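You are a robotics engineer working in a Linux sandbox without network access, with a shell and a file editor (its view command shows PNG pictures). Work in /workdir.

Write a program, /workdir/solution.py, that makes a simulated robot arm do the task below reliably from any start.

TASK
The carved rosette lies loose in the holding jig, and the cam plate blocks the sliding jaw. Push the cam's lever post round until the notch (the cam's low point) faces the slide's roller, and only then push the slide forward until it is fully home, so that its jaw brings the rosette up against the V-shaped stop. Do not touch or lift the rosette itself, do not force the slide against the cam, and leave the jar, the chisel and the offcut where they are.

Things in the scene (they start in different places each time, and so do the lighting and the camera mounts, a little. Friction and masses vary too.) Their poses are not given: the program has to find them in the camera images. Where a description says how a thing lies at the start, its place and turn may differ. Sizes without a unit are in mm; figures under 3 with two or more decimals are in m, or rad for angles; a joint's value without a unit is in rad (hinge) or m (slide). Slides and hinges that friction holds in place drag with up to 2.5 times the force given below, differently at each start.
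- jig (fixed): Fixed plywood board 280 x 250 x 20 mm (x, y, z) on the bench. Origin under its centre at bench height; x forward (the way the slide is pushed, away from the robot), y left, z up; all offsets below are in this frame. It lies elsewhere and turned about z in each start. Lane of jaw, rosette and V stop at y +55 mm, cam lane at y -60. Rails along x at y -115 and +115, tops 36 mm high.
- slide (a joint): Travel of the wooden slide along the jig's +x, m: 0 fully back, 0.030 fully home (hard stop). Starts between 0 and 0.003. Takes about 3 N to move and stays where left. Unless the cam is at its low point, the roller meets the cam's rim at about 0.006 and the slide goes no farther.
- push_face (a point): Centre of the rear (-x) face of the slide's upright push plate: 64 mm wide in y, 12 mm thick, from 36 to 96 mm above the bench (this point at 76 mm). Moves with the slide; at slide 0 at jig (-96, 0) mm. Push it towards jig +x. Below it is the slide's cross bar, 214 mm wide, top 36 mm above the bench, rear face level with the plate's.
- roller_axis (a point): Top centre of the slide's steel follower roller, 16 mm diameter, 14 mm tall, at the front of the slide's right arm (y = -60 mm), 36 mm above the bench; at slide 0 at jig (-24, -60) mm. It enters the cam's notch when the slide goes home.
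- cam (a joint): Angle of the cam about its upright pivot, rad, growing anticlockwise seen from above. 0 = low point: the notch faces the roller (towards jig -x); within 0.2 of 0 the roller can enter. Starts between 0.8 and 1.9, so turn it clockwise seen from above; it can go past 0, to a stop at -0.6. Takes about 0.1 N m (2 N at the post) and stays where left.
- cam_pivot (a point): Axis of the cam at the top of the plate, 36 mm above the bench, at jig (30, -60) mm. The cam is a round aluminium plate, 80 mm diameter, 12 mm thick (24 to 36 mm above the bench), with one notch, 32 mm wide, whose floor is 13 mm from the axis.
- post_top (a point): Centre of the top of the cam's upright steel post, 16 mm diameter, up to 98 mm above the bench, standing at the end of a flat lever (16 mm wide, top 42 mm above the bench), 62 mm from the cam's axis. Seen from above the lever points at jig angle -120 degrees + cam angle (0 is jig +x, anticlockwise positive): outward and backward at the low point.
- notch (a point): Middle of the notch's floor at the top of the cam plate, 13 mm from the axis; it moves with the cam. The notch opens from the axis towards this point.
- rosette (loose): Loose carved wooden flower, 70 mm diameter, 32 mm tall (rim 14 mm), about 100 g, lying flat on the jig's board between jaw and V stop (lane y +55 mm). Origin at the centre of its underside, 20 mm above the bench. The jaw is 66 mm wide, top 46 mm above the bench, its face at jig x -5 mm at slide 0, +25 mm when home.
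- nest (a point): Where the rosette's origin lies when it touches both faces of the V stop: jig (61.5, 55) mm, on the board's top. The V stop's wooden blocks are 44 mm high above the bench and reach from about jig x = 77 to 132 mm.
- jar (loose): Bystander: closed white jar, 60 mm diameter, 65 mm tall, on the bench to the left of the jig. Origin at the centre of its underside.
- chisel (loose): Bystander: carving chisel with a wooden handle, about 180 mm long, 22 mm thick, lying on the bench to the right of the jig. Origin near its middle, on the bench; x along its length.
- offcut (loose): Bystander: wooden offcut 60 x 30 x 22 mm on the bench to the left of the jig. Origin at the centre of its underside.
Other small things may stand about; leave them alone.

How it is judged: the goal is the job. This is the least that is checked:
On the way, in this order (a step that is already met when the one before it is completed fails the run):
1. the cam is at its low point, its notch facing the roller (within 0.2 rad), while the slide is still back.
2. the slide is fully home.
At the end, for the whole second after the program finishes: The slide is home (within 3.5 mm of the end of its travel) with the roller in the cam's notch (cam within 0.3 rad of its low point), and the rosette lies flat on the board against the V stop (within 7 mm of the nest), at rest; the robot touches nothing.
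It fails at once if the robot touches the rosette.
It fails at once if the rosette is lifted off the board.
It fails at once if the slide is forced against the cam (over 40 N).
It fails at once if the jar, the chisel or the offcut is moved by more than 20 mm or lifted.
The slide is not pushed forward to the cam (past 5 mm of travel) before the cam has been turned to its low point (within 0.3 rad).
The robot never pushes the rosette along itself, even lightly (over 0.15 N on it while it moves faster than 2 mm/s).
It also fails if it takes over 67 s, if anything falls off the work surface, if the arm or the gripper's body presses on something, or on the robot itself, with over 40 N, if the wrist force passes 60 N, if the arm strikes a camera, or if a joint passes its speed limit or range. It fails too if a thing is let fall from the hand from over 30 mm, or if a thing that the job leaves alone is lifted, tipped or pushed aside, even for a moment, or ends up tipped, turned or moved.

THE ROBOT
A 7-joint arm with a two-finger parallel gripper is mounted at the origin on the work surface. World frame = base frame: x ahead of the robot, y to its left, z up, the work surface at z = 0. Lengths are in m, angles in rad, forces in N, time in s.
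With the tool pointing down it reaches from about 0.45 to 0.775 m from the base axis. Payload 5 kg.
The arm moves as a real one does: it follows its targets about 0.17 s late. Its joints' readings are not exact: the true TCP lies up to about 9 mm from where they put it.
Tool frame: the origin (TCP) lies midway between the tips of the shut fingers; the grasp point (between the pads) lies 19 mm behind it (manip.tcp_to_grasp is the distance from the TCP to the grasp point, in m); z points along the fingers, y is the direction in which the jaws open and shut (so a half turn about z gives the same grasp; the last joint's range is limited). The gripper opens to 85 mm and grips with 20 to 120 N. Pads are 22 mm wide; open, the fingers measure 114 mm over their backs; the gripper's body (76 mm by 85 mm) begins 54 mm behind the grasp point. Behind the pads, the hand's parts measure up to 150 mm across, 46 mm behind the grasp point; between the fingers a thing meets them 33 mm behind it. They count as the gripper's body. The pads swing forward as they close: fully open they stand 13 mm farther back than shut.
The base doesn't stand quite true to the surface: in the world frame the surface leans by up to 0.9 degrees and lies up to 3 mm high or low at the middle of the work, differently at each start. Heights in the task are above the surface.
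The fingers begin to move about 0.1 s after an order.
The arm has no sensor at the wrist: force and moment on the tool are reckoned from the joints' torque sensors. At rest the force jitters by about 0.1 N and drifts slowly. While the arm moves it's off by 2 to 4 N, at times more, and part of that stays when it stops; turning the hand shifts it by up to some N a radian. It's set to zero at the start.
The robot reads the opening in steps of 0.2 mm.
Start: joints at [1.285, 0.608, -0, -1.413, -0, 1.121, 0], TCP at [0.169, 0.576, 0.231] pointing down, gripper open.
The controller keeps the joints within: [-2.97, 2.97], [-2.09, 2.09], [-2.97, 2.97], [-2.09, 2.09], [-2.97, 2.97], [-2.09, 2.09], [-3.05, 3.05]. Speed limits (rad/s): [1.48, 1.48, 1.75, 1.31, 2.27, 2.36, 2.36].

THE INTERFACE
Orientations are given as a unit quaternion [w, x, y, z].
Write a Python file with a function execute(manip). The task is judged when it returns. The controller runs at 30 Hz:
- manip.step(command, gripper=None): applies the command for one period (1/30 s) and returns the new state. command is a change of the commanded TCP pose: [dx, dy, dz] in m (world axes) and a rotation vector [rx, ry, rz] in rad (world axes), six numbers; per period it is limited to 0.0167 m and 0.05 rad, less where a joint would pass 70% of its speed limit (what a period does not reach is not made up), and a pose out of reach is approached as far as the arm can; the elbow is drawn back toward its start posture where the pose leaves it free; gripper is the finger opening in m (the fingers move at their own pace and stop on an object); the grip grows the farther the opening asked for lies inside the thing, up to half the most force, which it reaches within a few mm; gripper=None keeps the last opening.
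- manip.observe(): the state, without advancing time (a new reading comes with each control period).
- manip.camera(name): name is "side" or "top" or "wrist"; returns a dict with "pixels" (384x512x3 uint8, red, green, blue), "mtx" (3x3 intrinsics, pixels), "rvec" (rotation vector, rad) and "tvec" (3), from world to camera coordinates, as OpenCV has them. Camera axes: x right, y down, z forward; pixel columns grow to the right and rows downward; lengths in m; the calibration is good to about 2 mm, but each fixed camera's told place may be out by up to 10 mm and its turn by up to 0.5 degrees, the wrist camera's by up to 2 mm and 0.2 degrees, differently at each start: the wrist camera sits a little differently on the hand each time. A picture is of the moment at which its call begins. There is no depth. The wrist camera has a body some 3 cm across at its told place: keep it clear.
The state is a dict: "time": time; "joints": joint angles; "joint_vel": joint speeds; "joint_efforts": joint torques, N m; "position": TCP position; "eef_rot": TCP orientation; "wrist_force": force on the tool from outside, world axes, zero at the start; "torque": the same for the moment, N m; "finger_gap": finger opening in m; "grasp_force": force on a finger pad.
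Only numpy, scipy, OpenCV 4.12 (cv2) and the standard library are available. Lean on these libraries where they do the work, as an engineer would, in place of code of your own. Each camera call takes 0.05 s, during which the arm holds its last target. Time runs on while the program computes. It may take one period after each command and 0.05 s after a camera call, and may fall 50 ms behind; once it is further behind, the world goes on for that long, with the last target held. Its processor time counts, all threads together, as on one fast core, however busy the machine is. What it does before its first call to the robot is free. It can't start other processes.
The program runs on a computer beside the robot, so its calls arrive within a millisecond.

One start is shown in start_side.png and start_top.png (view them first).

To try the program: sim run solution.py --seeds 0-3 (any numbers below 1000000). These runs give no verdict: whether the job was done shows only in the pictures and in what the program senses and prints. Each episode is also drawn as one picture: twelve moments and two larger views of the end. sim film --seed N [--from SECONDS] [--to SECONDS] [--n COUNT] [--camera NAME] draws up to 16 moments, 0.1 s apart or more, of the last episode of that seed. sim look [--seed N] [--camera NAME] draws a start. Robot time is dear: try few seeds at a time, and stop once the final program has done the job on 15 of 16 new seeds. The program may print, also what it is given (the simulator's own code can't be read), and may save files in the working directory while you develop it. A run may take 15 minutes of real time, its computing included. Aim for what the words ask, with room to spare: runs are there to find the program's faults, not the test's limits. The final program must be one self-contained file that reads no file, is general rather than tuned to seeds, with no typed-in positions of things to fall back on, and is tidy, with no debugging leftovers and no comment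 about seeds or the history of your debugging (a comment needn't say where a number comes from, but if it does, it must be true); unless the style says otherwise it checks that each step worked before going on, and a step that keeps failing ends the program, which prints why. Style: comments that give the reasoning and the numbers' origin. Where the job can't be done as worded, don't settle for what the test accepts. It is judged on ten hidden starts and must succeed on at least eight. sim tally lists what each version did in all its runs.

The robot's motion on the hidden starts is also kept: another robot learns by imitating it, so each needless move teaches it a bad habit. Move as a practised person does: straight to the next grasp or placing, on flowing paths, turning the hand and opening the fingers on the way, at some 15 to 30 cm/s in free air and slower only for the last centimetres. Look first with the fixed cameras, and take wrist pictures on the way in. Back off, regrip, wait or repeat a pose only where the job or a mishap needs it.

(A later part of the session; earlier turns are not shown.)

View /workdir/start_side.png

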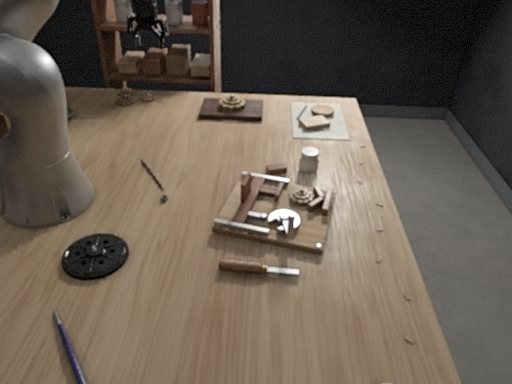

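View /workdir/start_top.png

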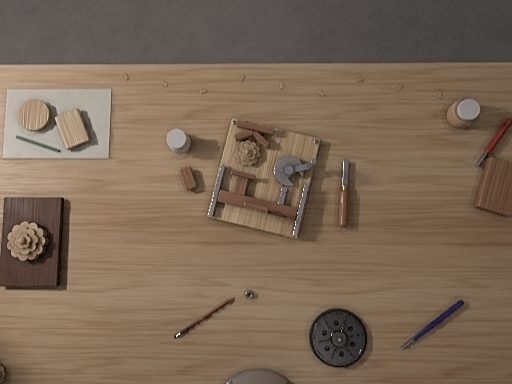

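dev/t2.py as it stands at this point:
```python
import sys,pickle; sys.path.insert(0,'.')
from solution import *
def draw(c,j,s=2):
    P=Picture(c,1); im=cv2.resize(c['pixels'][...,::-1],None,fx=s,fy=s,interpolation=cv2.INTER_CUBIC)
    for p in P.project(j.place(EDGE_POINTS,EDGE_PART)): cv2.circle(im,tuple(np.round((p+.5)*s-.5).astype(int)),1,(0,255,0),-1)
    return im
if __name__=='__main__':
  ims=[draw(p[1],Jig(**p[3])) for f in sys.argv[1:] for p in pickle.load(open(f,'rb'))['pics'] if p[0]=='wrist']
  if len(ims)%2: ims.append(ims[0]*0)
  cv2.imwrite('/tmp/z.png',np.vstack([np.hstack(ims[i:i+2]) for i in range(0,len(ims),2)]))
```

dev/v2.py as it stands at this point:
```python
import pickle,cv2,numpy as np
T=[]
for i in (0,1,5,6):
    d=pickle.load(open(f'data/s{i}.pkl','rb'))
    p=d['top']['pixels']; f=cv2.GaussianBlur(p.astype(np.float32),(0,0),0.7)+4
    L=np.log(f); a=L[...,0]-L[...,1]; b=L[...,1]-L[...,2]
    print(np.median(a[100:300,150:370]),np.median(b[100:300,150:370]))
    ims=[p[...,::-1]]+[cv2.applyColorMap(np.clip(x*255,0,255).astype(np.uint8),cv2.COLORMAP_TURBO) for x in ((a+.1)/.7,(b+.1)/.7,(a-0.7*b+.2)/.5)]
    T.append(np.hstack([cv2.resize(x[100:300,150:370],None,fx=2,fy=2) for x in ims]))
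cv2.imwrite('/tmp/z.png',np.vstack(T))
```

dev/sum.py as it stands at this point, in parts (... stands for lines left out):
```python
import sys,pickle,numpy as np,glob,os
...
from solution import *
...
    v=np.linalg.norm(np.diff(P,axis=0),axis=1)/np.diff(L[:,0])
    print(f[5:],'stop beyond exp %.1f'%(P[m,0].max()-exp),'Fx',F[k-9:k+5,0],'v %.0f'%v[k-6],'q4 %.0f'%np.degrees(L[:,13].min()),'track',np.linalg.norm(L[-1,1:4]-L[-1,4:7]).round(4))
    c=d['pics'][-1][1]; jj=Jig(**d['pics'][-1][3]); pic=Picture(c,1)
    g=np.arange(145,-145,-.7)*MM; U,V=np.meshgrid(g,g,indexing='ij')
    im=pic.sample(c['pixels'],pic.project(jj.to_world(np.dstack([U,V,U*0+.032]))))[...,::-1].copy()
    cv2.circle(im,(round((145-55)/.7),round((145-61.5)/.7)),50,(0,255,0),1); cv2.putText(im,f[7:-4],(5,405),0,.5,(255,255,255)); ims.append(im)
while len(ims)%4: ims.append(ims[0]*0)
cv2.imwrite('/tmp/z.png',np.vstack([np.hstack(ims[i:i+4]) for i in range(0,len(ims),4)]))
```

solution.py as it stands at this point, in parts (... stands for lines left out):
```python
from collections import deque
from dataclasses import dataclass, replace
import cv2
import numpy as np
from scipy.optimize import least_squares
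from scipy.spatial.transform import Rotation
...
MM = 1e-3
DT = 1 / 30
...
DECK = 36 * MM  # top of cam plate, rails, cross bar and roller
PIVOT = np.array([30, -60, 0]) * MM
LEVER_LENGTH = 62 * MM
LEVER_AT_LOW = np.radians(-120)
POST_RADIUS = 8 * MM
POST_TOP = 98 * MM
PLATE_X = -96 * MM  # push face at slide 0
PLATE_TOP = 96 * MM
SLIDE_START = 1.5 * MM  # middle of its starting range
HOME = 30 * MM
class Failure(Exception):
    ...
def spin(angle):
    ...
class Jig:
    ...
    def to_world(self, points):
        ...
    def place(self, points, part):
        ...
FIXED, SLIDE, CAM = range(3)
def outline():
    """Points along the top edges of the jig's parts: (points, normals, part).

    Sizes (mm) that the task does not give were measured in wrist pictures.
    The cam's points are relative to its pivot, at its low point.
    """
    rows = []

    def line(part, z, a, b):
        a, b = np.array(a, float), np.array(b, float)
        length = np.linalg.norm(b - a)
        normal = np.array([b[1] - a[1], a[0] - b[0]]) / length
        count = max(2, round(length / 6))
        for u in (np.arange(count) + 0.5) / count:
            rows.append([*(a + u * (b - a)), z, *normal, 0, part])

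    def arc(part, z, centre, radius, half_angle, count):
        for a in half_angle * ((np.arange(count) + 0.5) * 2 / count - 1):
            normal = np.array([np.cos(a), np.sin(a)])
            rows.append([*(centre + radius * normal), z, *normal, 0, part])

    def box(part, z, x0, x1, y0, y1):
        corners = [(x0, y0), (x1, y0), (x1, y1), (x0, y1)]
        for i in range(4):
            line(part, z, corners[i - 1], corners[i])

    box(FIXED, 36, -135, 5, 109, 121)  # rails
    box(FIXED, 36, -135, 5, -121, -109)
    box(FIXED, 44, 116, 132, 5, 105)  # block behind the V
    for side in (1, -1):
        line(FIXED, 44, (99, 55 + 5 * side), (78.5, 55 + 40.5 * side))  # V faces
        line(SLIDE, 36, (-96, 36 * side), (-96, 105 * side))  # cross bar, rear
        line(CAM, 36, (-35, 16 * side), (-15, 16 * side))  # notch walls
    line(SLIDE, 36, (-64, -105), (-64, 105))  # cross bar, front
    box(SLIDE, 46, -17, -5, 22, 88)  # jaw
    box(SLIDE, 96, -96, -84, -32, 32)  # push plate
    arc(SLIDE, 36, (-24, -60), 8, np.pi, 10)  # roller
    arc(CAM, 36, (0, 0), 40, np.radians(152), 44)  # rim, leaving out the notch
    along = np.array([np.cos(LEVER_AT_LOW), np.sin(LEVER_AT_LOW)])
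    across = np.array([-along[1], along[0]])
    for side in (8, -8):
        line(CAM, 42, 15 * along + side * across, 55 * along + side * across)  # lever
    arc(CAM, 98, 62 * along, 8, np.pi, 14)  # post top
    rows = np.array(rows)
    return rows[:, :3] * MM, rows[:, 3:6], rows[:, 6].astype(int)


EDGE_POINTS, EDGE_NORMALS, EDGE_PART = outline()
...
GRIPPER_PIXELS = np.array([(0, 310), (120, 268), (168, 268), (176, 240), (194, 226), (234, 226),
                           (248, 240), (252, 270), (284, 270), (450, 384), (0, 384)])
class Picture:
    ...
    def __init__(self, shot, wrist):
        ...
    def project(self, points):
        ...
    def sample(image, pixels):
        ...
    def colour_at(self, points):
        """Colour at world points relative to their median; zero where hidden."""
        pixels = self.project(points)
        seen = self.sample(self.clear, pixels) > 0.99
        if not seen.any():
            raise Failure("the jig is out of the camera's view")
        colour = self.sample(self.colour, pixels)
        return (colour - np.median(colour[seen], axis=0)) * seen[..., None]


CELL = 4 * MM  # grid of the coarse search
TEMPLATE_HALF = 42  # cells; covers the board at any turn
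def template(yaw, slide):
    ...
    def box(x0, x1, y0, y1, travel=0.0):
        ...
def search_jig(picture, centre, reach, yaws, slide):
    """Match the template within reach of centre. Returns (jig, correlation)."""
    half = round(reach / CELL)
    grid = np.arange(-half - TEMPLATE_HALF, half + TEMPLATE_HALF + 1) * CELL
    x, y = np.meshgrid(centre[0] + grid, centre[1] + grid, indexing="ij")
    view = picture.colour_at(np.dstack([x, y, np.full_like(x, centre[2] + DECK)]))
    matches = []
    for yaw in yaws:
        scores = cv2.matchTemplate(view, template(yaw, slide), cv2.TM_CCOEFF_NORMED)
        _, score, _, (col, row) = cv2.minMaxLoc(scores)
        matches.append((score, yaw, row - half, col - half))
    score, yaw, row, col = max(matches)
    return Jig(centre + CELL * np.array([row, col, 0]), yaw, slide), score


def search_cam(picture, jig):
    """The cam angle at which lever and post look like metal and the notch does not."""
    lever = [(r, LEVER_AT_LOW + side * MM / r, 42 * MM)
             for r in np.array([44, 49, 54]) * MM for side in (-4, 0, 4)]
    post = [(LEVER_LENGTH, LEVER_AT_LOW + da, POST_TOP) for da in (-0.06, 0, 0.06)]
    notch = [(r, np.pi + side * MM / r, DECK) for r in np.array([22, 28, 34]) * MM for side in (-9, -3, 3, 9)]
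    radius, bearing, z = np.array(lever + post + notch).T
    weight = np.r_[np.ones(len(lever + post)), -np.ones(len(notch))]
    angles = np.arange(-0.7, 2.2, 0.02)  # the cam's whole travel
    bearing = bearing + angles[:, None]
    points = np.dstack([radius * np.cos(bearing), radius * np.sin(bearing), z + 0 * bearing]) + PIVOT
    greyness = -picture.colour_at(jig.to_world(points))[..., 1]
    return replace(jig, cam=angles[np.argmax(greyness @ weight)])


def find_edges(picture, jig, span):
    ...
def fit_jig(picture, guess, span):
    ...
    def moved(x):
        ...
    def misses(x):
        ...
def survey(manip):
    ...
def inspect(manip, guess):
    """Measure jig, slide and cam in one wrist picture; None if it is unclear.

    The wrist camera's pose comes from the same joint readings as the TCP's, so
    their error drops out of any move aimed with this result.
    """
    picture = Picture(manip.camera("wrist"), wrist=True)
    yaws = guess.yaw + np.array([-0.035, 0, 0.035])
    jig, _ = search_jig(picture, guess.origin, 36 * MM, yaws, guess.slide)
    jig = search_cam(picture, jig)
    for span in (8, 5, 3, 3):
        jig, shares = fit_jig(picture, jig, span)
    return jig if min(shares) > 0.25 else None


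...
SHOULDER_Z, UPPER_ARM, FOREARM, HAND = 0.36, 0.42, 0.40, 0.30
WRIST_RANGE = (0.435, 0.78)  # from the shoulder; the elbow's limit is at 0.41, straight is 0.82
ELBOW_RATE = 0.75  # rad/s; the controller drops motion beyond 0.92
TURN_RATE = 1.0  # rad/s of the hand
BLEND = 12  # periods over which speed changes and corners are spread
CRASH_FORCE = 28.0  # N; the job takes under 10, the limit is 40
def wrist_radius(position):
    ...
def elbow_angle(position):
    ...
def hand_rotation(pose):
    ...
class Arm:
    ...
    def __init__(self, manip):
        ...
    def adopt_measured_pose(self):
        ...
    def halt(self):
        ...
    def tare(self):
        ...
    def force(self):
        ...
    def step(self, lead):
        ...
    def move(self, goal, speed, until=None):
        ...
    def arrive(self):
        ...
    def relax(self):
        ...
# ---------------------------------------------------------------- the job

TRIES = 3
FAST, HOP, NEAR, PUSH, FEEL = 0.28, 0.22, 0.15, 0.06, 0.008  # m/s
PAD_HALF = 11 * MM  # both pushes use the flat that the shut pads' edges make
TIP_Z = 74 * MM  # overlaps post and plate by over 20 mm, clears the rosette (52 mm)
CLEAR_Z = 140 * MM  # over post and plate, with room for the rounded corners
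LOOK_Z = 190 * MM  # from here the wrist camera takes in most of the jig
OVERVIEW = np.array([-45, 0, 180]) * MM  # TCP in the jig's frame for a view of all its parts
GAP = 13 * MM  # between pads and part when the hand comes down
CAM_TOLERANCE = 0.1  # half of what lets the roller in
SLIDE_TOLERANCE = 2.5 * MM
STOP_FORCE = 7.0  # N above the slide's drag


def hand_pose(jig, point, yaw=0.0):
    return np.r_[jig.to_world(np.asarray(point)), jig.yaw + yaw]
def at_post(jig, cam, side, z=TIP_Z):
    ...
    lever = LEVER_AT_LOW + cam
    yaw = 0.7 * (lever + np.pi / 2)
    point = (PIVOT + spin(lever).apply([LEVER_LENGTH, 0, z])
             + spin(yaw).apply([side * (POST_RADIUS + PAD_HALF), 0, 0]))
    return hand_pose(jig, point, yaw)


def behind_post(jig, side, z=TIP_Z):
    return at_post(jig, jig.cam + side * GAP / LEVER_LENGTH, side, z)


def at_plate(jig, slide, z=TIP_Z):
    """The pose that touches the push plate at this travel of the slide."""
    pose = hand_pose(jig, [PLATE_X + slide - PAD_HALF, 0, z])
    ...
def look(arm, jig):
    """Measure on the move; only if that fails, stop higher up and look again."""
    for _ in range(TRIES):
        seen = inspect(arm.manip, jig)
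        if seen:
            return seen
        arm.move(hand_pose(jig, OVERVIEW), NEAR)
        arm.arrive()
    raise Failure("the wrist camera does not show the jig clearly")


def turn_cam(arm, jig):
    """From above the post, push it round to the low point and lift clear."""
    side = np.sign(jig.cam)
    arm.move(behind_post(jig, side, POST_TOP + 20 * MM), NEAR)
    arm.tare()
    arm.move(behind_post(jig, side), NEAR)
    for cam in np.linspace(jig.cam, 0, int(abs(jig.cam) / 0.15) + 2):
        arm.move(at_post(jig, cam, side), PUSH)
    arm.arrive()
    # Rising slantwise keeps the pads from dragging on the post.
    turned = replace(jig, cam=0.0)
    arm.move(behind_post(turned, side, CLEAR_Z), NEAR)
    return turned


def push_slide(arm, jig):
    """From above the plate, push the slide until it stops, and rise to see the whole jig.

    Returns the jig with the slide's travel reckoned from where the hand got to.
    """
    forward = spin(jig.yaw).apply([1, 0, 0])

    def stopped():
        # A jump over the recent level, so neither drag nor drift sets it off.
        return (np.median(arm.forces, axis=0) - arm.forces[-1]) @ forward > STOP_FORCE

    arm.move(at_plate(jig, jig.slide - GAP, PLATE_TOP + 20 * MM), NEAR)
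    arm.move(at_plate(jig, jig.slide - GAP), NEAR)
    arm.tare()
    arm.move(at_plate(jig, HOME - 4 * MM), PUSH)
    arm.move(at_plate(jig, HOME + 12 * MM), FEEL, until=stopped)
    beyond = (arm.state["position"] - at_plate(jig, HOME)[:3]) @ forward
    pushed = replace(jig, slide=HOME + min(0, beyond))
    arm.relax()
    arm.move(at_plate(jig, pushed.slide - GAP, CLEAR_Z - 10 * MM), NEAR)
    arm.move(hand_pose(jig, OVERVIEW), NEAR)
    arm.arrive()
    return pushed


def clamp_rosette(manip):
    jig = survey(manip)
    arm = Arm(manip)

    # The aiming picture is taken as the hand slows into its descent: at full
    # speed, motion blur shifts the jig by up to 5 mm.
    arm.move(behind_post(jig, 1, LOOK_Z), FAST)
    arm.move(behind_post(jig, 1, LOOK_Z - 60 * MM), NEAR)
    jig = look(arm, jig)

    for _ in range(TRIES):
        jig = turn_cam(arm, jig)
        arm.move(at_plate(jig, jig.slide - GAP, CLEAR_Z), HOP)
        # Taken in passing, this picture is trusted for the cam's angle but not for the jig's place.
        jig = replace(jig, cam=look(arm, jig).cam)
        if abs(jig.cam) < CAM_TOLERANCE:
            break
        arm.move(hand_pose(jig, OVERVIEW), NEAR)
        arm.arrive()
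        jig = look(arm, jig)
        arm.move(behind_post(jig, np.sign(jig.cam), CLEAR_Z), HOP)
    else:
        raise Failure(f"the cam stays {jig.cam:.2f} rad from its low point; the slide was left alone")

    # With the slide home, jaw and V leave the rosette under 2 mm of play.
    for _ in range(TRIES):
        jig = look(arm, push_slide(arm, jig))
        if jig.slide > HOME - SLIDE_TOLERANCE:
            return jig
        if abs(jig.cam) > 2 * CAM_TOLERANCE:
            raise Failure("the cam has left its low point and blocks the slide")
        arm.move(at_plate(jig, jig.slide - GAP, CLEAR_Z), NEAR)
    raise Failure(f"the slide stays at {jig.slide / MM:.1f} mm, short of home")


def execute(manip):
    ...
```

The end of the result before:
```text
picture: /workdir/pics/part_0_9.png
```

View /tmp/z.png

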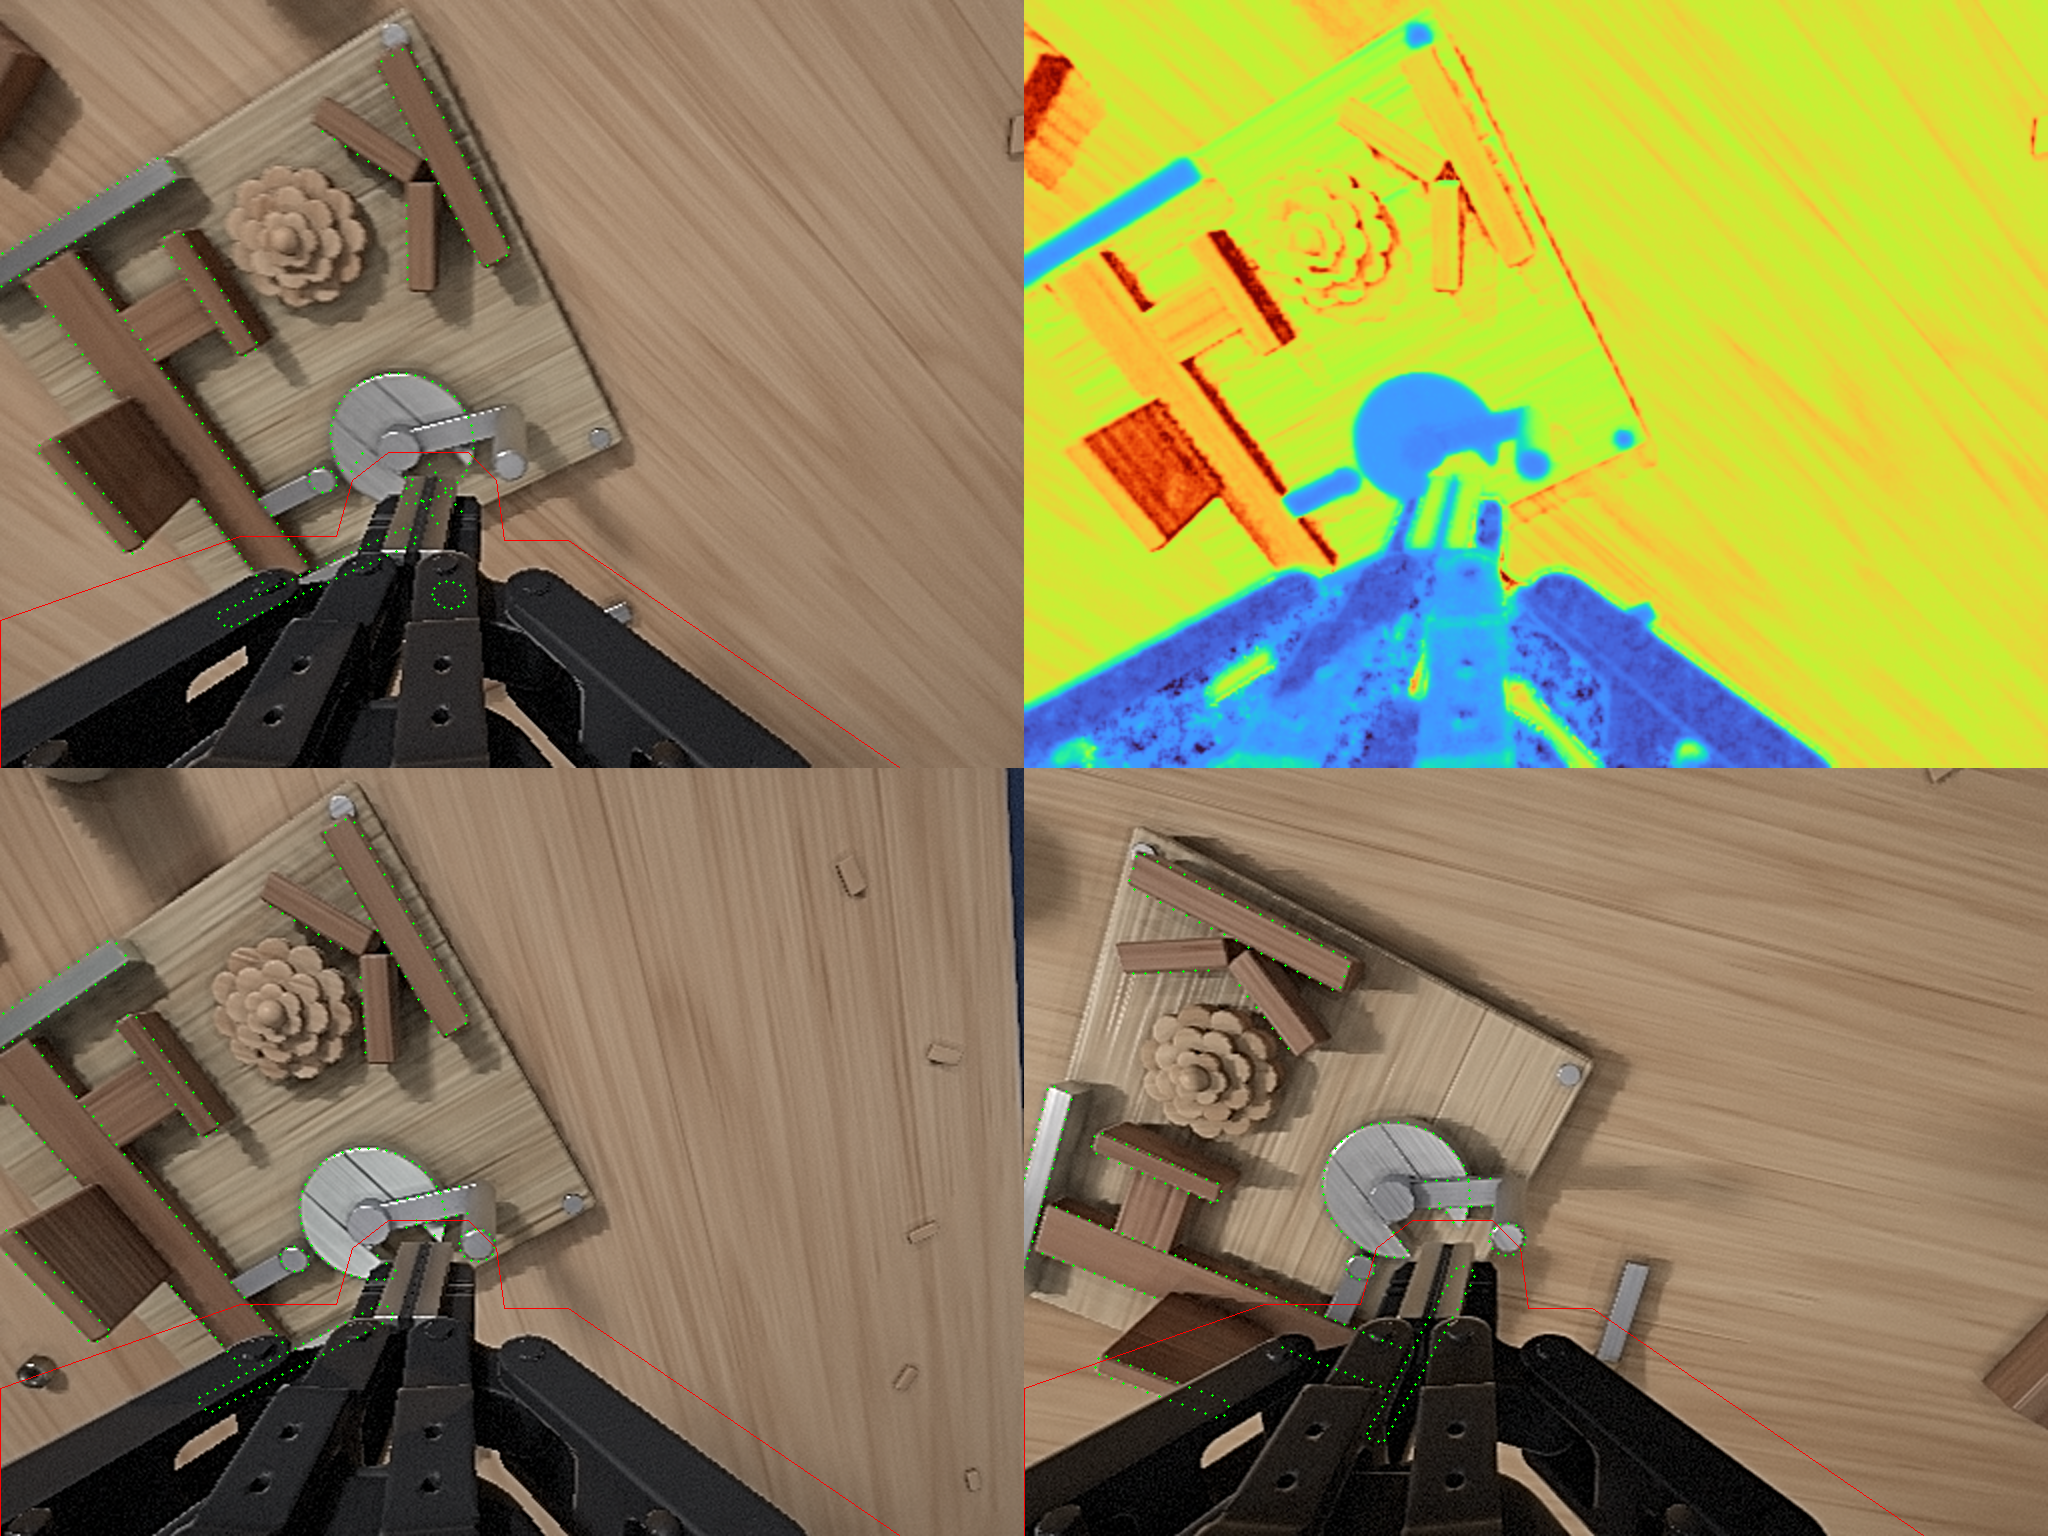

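```bash
cd /workdir; python3 - <<'E'
v=open('solution.py').read()
def rep(a,b):
    global v
    assert v.count(a)==1,a
    v=v.replace(a,b)
rep('''        """Colour at world points relative to their median; zero where hidden."""''','''        """Colour at world points, and which of the points are in view."""''')
rep('''        colour = self.sample(self.colour, pixels)
        return (colour - np.median(colour[seen], axis=0)) * seen[..., None]
''','''        return self.sample(self.colour, pixels), seen
''')
rep('''    view = picture.colour_at(np.dstack([x, y, np.full_like(x, centre[2] + DECK)]))
''','''    view, seen = picture.colour_at(np.dstack([x, y, np.full_like(x, centre[2] + DECK)]))
    view[~seen] = np.median(view[seen], axis=0)
''')
rep('''    greyness = -picture.colour_at(jig.to_world(points))[..., 1]
''','''    colour, seen = picture.colour_at(jig.to_world(points))
    # Zero lies midway between metal and wood, so a hidden point votes neither way.
    greyness = (np.percentile(colour[seen, 1], [15, 85]).mean() - colour[..., 1]) * seen
''')
rep('''    def arc(part, z, centre, radius, half_angle, count):
        for a in half_angle * ((np.arange(count) + 0.5) * 2 / count - 1):''','''    def circle(part, z, centre, radius, count):
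        for a in np.linspace(0, 2 * np.pi, count, endpoint=False):''')
rep('arc(SLIDE, 36, (-24, -60), 8, np.pi, 10)','circle(SLIDE, 36, (-24, -60), 8, 10)')
rep('arc(CAM, 36, (0, 0), 40, np.radians(152), 44)  # rim, leaving out the notch',"circle(FIXED, 36, (30, -60), 40, 50)  # the cam's rim, which says nothing of its angle")
rep('arc(CAM, 98, 62 * along, 8, np.pi, 14)','circle(CAM, 98, 62 * along, 8, 14)')
rep('min(shares) > 0.25','min(shares) > 0.3')
i=v.index('def look('); j=v.index('def turn_cam')
v=v[:i]+'''def look_closely(arm, jig):
    """Measure at rest from the overview pose, where nothing is hidden or blurred."""
    arm.move(hand_pose(jig, OVERVIEW), NEAR)
    arm.arrive()
    for _ in range(TRIES):
        seen = inspect(arm.manip, jig)
        if seen:
            return seen
    raise Failure("the wrist camera does not show the jig clearly")


'''+v[j:]
rep('''    """From above the plate, push the slide until it stops, and rise to see the whole jig.
''','''    """From above the plate, push the slide until it stops, and lift clear.
''')
rep('''    arm.move(hand_pose(jig, OVERVIEW), NEAR)
    arm.arrive()
    return pushed''','''    return pushed''')
i=v.index('    # The aiming picture is taken'); j=v.index('    else:\n        raise Failure(f"the cam stays')
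v=v[:i]+'''    # The aiming picture is taken as the hand slows into its descent: at full
    # speed, motion blur shifts the jig by up to 5 mm.
    arm.move(at_post(jig, jig.cam, 1, LOOK_Z), FAST)
    arm.move(at_post(jig, jig.cam, 1, LOOK_Z - 60 * MM), NEAR)
    seen = inspect(manip, jig)
    if seen and abs(seen.cam - jig.cam) < CAMERAS_AGREE:
        jig = seen
    else:
        jig = look_closely(arm, jig)
        arm.move(behind_post(jig, CLEAR_Z), HOP)

    for _ in range(TRIES):
        turn_cam(arm, jig)
        arm.move(at_plate(jig, jig.slide - GAP, CLEAR_Z), HOP)
        # Taken in passing, this picture is trusted for the cam's angle but not for the jig's place.
        seen = inspect(manip, jig)
        if seen and abs(seen.cam) < CAM_TOLERANCE:
            break
        jig = look_closely(arm, jig)
        if abs(jig.cam) < CAM_TOLERANCE:
            arm.move(at_plate(jig, jig.slide - GAP, CLEAR_Z), NEAR)
            break
        arm.move(behind_post(jig, CLEAR_Z), HOP)
'''+v[j:]
rep('jig = look(arm, push_slide(arm, jig))','jig = look_closely(arm, push_slide(arm, jig))')
rep('''def behind_post(jig, side, z=TIP_Z):
    return''','''def behind_post(jig, z=TIP_Z):
    """A gap away from the post, on the side that pushes it towards the low point."""
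    side = np.sign(jig.cam)
    return''')
rep('behind_post(jig, side, POST_TOP + 20 * MM)','behind_post(jig, POST_TOP + 20 * MM)')
rep('arm.move(behind_post(jig, side), NEAR)','arm.move(behind_post(jig), NEAR)')
rep('''    turned = replace(jig, cam=0.0)
    arm.move(behind_post(turned, side, CLEAR_Z), NEAR)
    return turned
''','''    arm.move(at_post(jig, side * GAP / LEVER_LENGTH, side, CLEAR_Z), NEAR)
''')
rep("LOOK_Z = 190 * MM  # from here the wrist camera takes in most of the jig","LOOK_Z = 220 * MM  # high enough that the fingers hide neither post nor notch")
rep("CAM_TOLERANCE = 0.1 ","CAMERAS_AGREE = 0.2  # rad; the top camera gets the cam's angle to about 0.1\nCAM_TOLERANCE = 0.1 ")
open('solution.py','w').write(v)
E
cat > dev/t5.py <<'E'
import sys,pickle,glob; sys.path.insert(0,'.')
import solution as S
from solution import *
np.set_printoptions(precision=2,suppress=True)
last=[0]; f0=S.fit_jig
def f(*a): last[0]=f0(*a); return last[0]
S.fit_jig=f
class M:
    def __init__(s,c): s.c=c
    def camera(s,n): return s.c
for i in range(12):
    j=survey(M(pickle.load(open(f'data/s{i}.pkl','rb'))['top'])); print(i,j.origin,round(j.yaw,2),round(j.cam,2))
def one(c,g):
    r=inspect(M(c),g); j,sh=last[0]; print('  ',j.origin*1e3,'%.3f slide %.1f cam %.3f'%(j.yaw,j.slide*1e3,j.cam),sh,r is not None)
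for fn in glob.glob('data/h_*'):
    d=pickle.load(open(fn,'rb')); g=survey(M(d['top'])); print(fn)
    for s,c in d['pics']: one(c,g)
for fn in glob.glob('data/**/r_*',recursive=True):
    print(fn)
    for p in pickle.load(open(fn,'rb'))['pics'][1:]: one(p[1],Jig(**p[2]))
E
python3 dev/t5.py
```

```text
0 [ 0.61 -0.08  0.  ] -0.37 0.84
1 [0.51 0.02 0.  ] 0.31 1.62
2 [0.52 0.06 0.  ] -0.26 1.1
3 [ 0.64 -0.04  0.  ] 0.05 0.8
4 [0.59 0.   0.  ] -0.31 1.58
5 [ 0.63 -0.06  0.  ] -0.16 1.4
6 [ 0.63 -0.02  0.  ] -0.05 1.42
7 [0.58 0.02 0.  ] -0.21 1.04
8 [0.54 0.12 0.  ] 0.21 1.8
9 [0.61 0.06 0.  ] 0.21 1.04
10 [ 0.6 -0.1  0. ] -0.26 1.0
11 [0.5  0.02 0.  ] -0.31 1.84
data/h_634.pkl
   [630.97 -29.75  -4.03] -0.080 slide 0.7 cam 1.506 [0.72 0.74 0.76] True
   [628.87 -28.55  -3.56] -0.084 slide 0.8 cam 1.496 [0.66 0.42 0.79] True
   [628.5  -27.91  -3.76] -0.089 slide 0.6 cam 1.520 [0.63 0.55 0.79] True
   [628.95 -28.15  -3.06] -0.090 slide -0.0 cam 1.511 [0.5  0.67 0.74] True
   [628.59 -27.75  -3.52] -0.091 slide -0.1 cam 1.494 [0.35 0.29 0.15] False
   [625.35 -26.78  -3.57] -0.084 slide 1.5 cam 1.474 [0.26 0.   0.65] False
   [628.12 -27.59  -3.18] -0.084 slide 0.6 cam 1.500 [0.73 0.63 0.62] True
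data/h_590.pkl
   [587.92  -5.38  -3.91] -0.288 slide 3.3 cam 1.577 [0.87 0.62 0.79] True
   [586.75  -5.02  -4.5 ] -0.292 slide 3.0 cam 1.592 [0.74 0.57 0.85] True
   [585.63  -4.63  -5.35] -0.294 slide 2.8 cam 1.597 [0.64 0.69 0.85] True
   [585.5   -4.49  -5.52] -0.294 slide 2.4 cam 1.592 [0.53 0.75 0.74] True
   [586.3   -4.2   -4.41] -0.297 slide 2.3 cam 1.617 [0.35 0.35 0.24] False
   [593.53 -11.2   11.53] -0.337 slide 1.5 cam 1.398 [0.2  0.   0.38] False
   [586.16  -4.48  -4.53] -0.289 slide 3.0 cam 1.581 [0.75 0.71 0.44] True
data/r_600_-100_100.pkl
   [ 588.62 -104.28   -6.79] -0.247 slide 1.9 cam 1.046 [0.49 0.5  0.47] True
   [ 589.06 -102.43   -6.6 ] -0.242 slide 2.8 cam -0.022 [0.74 0.63 0.74] True
   [ 589.4  -103.59   -5.82] -0.242 slide 30.3 cam -0.025 [0.74 0.76 0.76] True
data/r_536_120_180.pkl
   [531.75 118.5   -6.39] 0.199 slide 0.6 cam 1.812 [0.47 0.78 0.21] False
   [529.53 120.67  -5.17] 0.204 slide 0.9 cam 0.024 [0.72 0.57 0.76] True
   [530.59 119.27  -4.99] 0.205 slide 31.1 cam 0.025 [0.73 0.72 0.85] True
data/r_504_24_184.pkl
   [510.56  13.76 -11.78] -0.332 slide 0.9 cam 1.329 [0.51 0.83 0.12] False
   [506.2   19.28  -9.11] -0.323 slide 2.7 cam 1.877 [0.66 0.49 0.53] True
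   [508.49  15.72  -8.94] -0.327 slide 1.3 cam 1.887 [0.76 0.6  0.79] True
   [506.75  19.04  -9.41] -0.324 slide 2.0 cam 0.027 [0.61 0.47 0.53] True
   [508.45  16.07  -8.95] -0.325 slide 30.1 cam 0.024 [0.74 0.81 0.76] True
data/old/r_508_20_184.pkl
   [511.89  13.02  -7.62] -0.322 slide 5.0 cam 1.870 [0.41 0.37 0.82] True
   [504.95  20.19  -7.88] -0.317 slide 4.9 cam 0.149 [0.55 0.35 0.53] True
   [506.33  19.45  -8.66] -0.323 slide 2.7 cam -0.029 [0.51 0.39 0.5 ] True
   [508.55  16.3   -9.2 ] -0.325 slide 29.5 cam -0.044 [0.62 0.89 0.71] True
   [508.28  15.94  -9.47] -0.327 slide 29.6 cam -0.055 [0.85 0.69 0.88] True
data/old/r_588_0_158.pkl
   [586.36  -4.62  -4.91] -0.290 slide 3.1 cam 1.594 [0.62 0.57 0.88] True
   [585.19  -3.48  -5.03] -0.290 slide 2.8 cam 0.030 [0.72 0.61 0.76] True
```

```bash
cd /workdir; python3 - <<'E'
v=open('solution.py').read()
a='''    jig = search_cam(picture, jig)
    for span in (8, 5, 3, 3):
        jig, shares = fit_jig(picture, jig, span)
'''
assert a in v
v=v.replace(a,'''    # The lever is narrow, so it is sought a second time once the jig's pose is sharp.
    for spans in ((8, 5), (4, 3)):
        jig = search_cam(picture, jig)
        for span in spans:
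            jig, shares = fit_jig(picture, jig, span)
''')
open('solution.py','w').write(v)
E
python3 dev/t5.py | tail -20; for f in data/r_*; do mv $f data/old/r_b${f#data/r_}; done; cat solution.py dev/tail.py > dev/logged.py; sim run dev/logged.py --seeds 8-11;  python3 dev/sum.py data/r_*; cp /tmp/z.png /tmp/e.png; python3 - <<'E'
import sys,pickle,glob; sys.path.insert(0,'.'); sys.path.insert(0,'dev')
from t2 import *
ims=[]
for f in sorted(glob.glob('data/r_*')):
    p=pickle.load(open(f,'rb'))['pics'][1]; im=draw(p[1],Jig(**p[3])); cv2.polylines(im,[GRIPPER_PIXELS*2],1,(0,0,255)); ims.append(im[:600,:828])
cv2.imwrite('/tmp/z.png',np.vstack([np.hstack(ims[i:i+2]) for i in (0,2)]+[cv2.imread('/tmp/e.png')[:,:1656]]))
E
```

View /tmp/z.png

```text
   [ 589.42 -103.6    -5.75] -0.242 slide 30.3 cam -0.024 [0.75 0.79 0.76] True
data/r_536_120_180.pkl
   [531.78 118.45  -6.25] 0.199 slide 0.7 cam 1.813 [0.47 0.77 0.21] False
   [529.5  120.68  -5.22] 0.204 slide 0.9 cam 0.025 [0.72 0.5  0.79] True
   [530.61 119.27  -4.91] 0.205 slide 31.1 cam 0.024 [0.73 0.71 0.88] True
data/r_504_24_184.pkl
   [510.46  13.83 -11.98] -0.334 slide 0.9 cam 1.880 [0.52 0.83 0.44] True
   [506.16  19.33  -9.13] -0.323 slide 2.8 cam 1.877 [0.66 0.51 0.5 ] True
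   [508.49  15.72  -8.96] -0.327 slide 1.3 cam 1.886 [0.76 0.6  0.76] True
   [506.74  19.06  -9.51] -0.324 slide 2.0 cam 0.029 [0.61 0.45 0.59] True
   [508.46  16.1   -9.03] -0.324 slide 30.1 cam 0.028 [0.75 0.79 0.88] True
data/old/r_508_20_184.pkl
   [511.93  13.07  -7.49] -0.321 slide 5.1 cam 1.868 [0.41 0.36 0.82] True
   [504.91  20.15  -7.72] -0.318 slide 4.8 cam 0.157 [0.55 0.35 0.59] True
   [506.13  19.86  -8.83] -0.321 slide 3.0 cam -0.026 [0.48 0.37 0.5 ] True
   [508.55  16.3   -9.18] -0.325 slide 29.5 cam -0.044 [0.62 0.9  0.74] True
   [508.25  15.96  -9.51] -0.327 slide 29.6 cam -0.055 [0.85 0.7  0.88] True
data/old/r_588_0_158.pkl
   [586.36  -4.57  -4.88] -0.290 slide 3.2 cam 1.594 [0.63 0.56 0.85] True
   [585.2   -3.47  -5.05] -0.290 slide 2.8 cam 0.026 [0.73 0.6  0.68] True
seed 8: ran (12.57 s, 0.11 s of it while the program computed)
  peaks (forces smoothed over 0.04 s; joint_speed as a share of its limit): {'wrist_N': 22.89, 'joint_speed': 0.44}
  printed:
    top [536. 120.   0.] yaw 0.209 tilt [0. 0.] slide 1.5 cam 1.800
    t=3.08 [532.1 118.1  -5.5] yaw 0.200 tilt [-1.  9.] slide 0.8 cam 1.826 [0.5  0.81 0.68] True
    t=7.79 [529.3 120.7  -5.3] yaw 0.205 tilt [-3. 12.] slide 1.0 cam 0.032 [0.72 0.48 0.82] True
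    t=11.28 [530.6 119.2  -5. ] yaw 0.205 tilt [-7. 10.] slide 30.9 cam 0.027 [0.73 0.69 0.79] True
    Done: cam at 0.03 rad, slide at 30.9 mm.
    /workdir/data/r_536_120_180.pkl
seed 9: ran (12.02 s, 0.12 s of it while the program computed)
  peaks (forces smoothed over 0.04 s; joint_speed as a share of its limit): {'wrist_N': 20.8, 'joint_speed': 0.54}
  printed:
    top [612.  64.   0.] yaw 0.209 tilt [0. 0.] slide 1.5 cam 1.040
    t=3.55 [598.   51.2  -7.5] yaw 0.193 tilt [-2. 17.] slide 2.3 cam 1.112 [0.65 0.49 0.74] True
    t=7.40 [595.5  53.3  -6.9] yaw 0.200 tilt [-4. 18.] slide 2.5 cam 0.033 [0.7  0.55 0.79] True
    t=10.72 [597.7  52.1  -6.3] yaw 0.198 tilt [-5. 14.] slide 29.6 cam 0.025 [0.72 0.7  0.82] True
    Done: cam at 0.02 rad, slide at 29.6 mm.
    /workdir/data/r_612_64_104.pkl
seed 10: ran (12.82 s, 0.12 s of it while the program computed)
  peaks (forces smoothed over 0.04 s; joint_speed as a share of its limit): {'wrist_N': 19.06, 'joint_speed': 0.55}
  printed:
    top [ 600. -100.    0.] yaw -0.262 tilt [0. 0.] slide 1.5 cam 1.000
    t=3.98 [ 588.2 -104.1   -6.6] yaw -0.247 tilt [10. 18.] slide 2.3 cam 1.067 [0.59 0.55 0.79] True
    t=7.77 [ 589.1 -102.5   -6.6] yaw -0.242 tilt [12. 20.] slide 2.7 cam -0.021 [0.73 0.67 0.76] True
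    t=11.52 [ 589.4 -103.6   -6.3] yaw -0.242 tilt [ 7. 21.] slide 30.1 cam -0.022 [0.75 0.82 0.82] True
    Done: cam at -0.02 rad, slide at 30.1 mm.
    /workdir/data/r_600_-100_100.pkl
seed 11: ran (12.74 s, 0.11 s of it while the program computed)
  peaks (forces smoothed over 0.04 s; joint_speed as a share of its limit): {'wrist_N': 12.35, 'joint_speed': 0.39}
  printed:
    top [504.  24.   0.] yaw -0.314 tilt [0. 0.] slide 1.5 cam 1.840
    t=3.34 [509.9  13.3 -10.2] yaw -0.327 tilt [-6.  9.] slide 2.2 cam 1.890 [0.53 0.67 0.71] True
    t=8.22 [506.4  19.   -9.1] yaw -0.323 tilt [-8.  6.] slide 2.5 cam 0.078 [0.59 0.45 0.5 ] True
    t=11.44 [508.4  16.   -9.1] yaw -0.325 tilt [-9.  5.] slide 29.8 cam 0.071 [0.76 0.74 0.85] True
    Done: cam at 0.07 rad, slide at 29.8 mm.
    /workdir/data/r_504_24_184.pkl
seed 8 drawn, picture: /workdir/pics/film_25_8.png
seed 9 drawn, picture: /workdir/pics/film_25_9.png
seed 10 drawn, picture: /workdir/pics/film_25_10.png
seed 11 drawn, picture: /workdir/pics/film_25_11.png
4 run
r_504_24_184.pkl stop beyond exp -1.4 Fx [ -6.3  -6.2  -6.3  -7.4  -9.2  -8.1  -8.5 -11.5 -14.8 -17.  -14.5  -7.3  -3.2  -1.7] v 11 q4 -116 track 0.0016
r_536_120_180.pkl stop beyond exp 0.6 Fx [ -7.6  -8.   -7.4  -7.6  -6.8  -7.2 -10.4 -13.  -15.9 -18.3 -14.8  -8.2  -3.3  -2.4] v 8 q4 -116 track 0.0021
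r_600_-100_100.pkl stop beyond exp 3.1 Fx [ -5.3  -5.6  -5.9  -5.3  -4.3  -5.3  -8.3 -10.7 -13.6 -15.5 -13.   -5.9  -0.8   0.8] v 8 q4 -110 track 0.0021
r_612_64_104.pkl stop beyond exp -0.5 Fx [ -8.1  -8.5  -8.3  -8.6  -7.7  -8.9 -12.  -14.9 -17.1 -19.7 -17.1 -10.   -4.9  -2.6] v 9 q4 -107 track 0.0015
```

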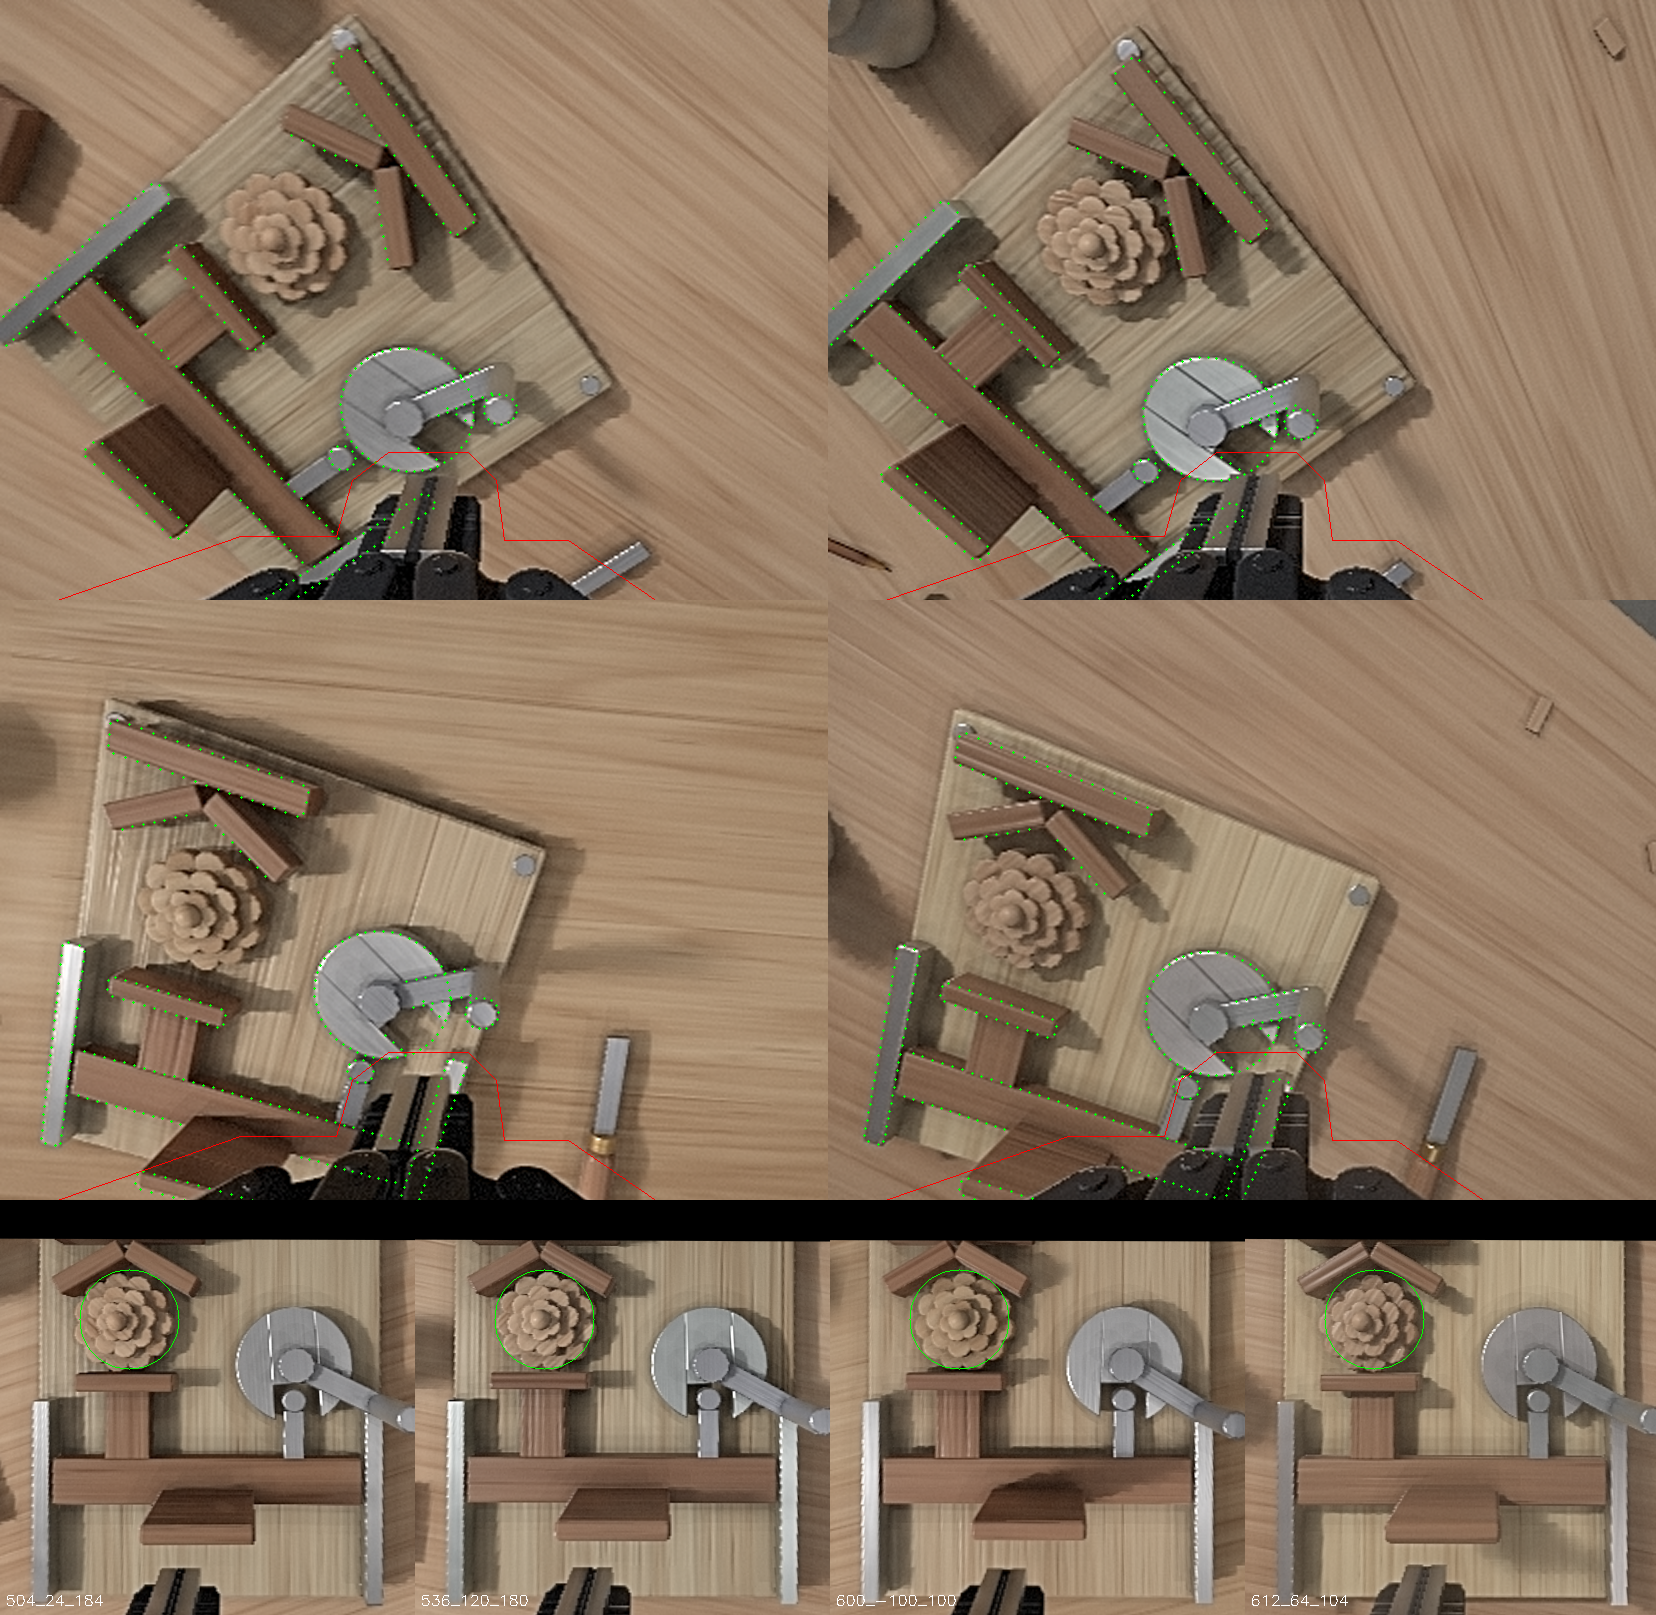

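```bash
cd /workdir; cat > dev/pl.py <<'E'
import sys,pickle,glob; sys.path.insert(0,'.')
from solution import *
np.set_printoptions(precision=1,suppress=True,linewidth=170)
rows=[]
for f in sys.argv[1:]:
    d=pickle.load(open(f,'rb')); L=d['log']; j=Jig(**d['pics'][-1][3]); j1=Jig(**d['pics'][1][3]); Rm=spin(j.yaw).as_matrix()
    P=(L[:,4:7]-j.origin)@Rm*1e3; V=np.diff(P,axis=0)/np.diff(L[:,0])[:,None]; F=L[:,7:10]
    gaps=np.flatnonzero(np.diff(L[:,0])>.05)
    post=(PIVOT+spin(LEVER_AT_LOW).apply([.062,0,0]))*1e3
    k=gaps[1]; over=np.flatnonzero((np.linalg.norm(P[:,:2]-post[:2],axis=1)<17)); pl=np.flatnonzero((P[:,0]>-105)&(P[:,0]<-72)&(abs(P[:,1])<45)&(np.arange(len(P))>k)&(np.arange(len(P))<k+20))
    print(f,'v at pics',[V[g-1] for g in gaps],'min z over post',P[over,2].min(initial=999).round(),'plate',P[pl,2].min(initial=999).round(),'min z',P[:,2].min().round())
    im=np.full((300,1500,3),255,np.uint8); t=L[:,0]*110
    for y,c in ((np.r_[0,np.linalg.norm(V,axis=1)],(0,0,255)),(P[:,2],(0,160,0)),(np.linalg.norm(F,axis=1)*10,(255,0,0))): cv2.polylines(im,[np.int32(np.c_[t,295-y])],0,c,1,cv2.LINE_AA)
    cv2.polylines(im,[np.int32(np.c_[1380-P[:,1]*.8,140-P[:,0]*.8][gaps[0]-20:])],0,(0,0,0),1,cv2.LINE_AA)
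    rows.append(im)
cv2.imwrite('/tmp/z.png',np.vstack(rows[:4]))
E
python3 dev/pl.py data/r_*
```

View /tmp/z.png

```text
data/r_504_24_184.pkl v at pics [array([ 77.4, -64.1, -93.8]), array([-170.3,  140.4,    0.2])] min z over post 134.0 plate 131.0 min z 73.0
data/r_536_120_180.pkl v at pics [array([ 55. , -91. , -94.4]), array([-167.9,  141.1,    2.1])] min z over post 134.0 plate 134.0 min z 73.0
data/r_600_-100_100.pkl v at pics [array([ 62.5, -66.4, -93.8]), array([-167.1,  142.1,    4.7])] min z over post 133.0 plate 136.0 min z 72.0
data/r_612_64_104.pkl v at pics [array([ 42.8, -75.8, -93.8]), array([-167.5,  142.3,    3.5])] min z over post 133.0 plate 132.0 min z 72.0
```

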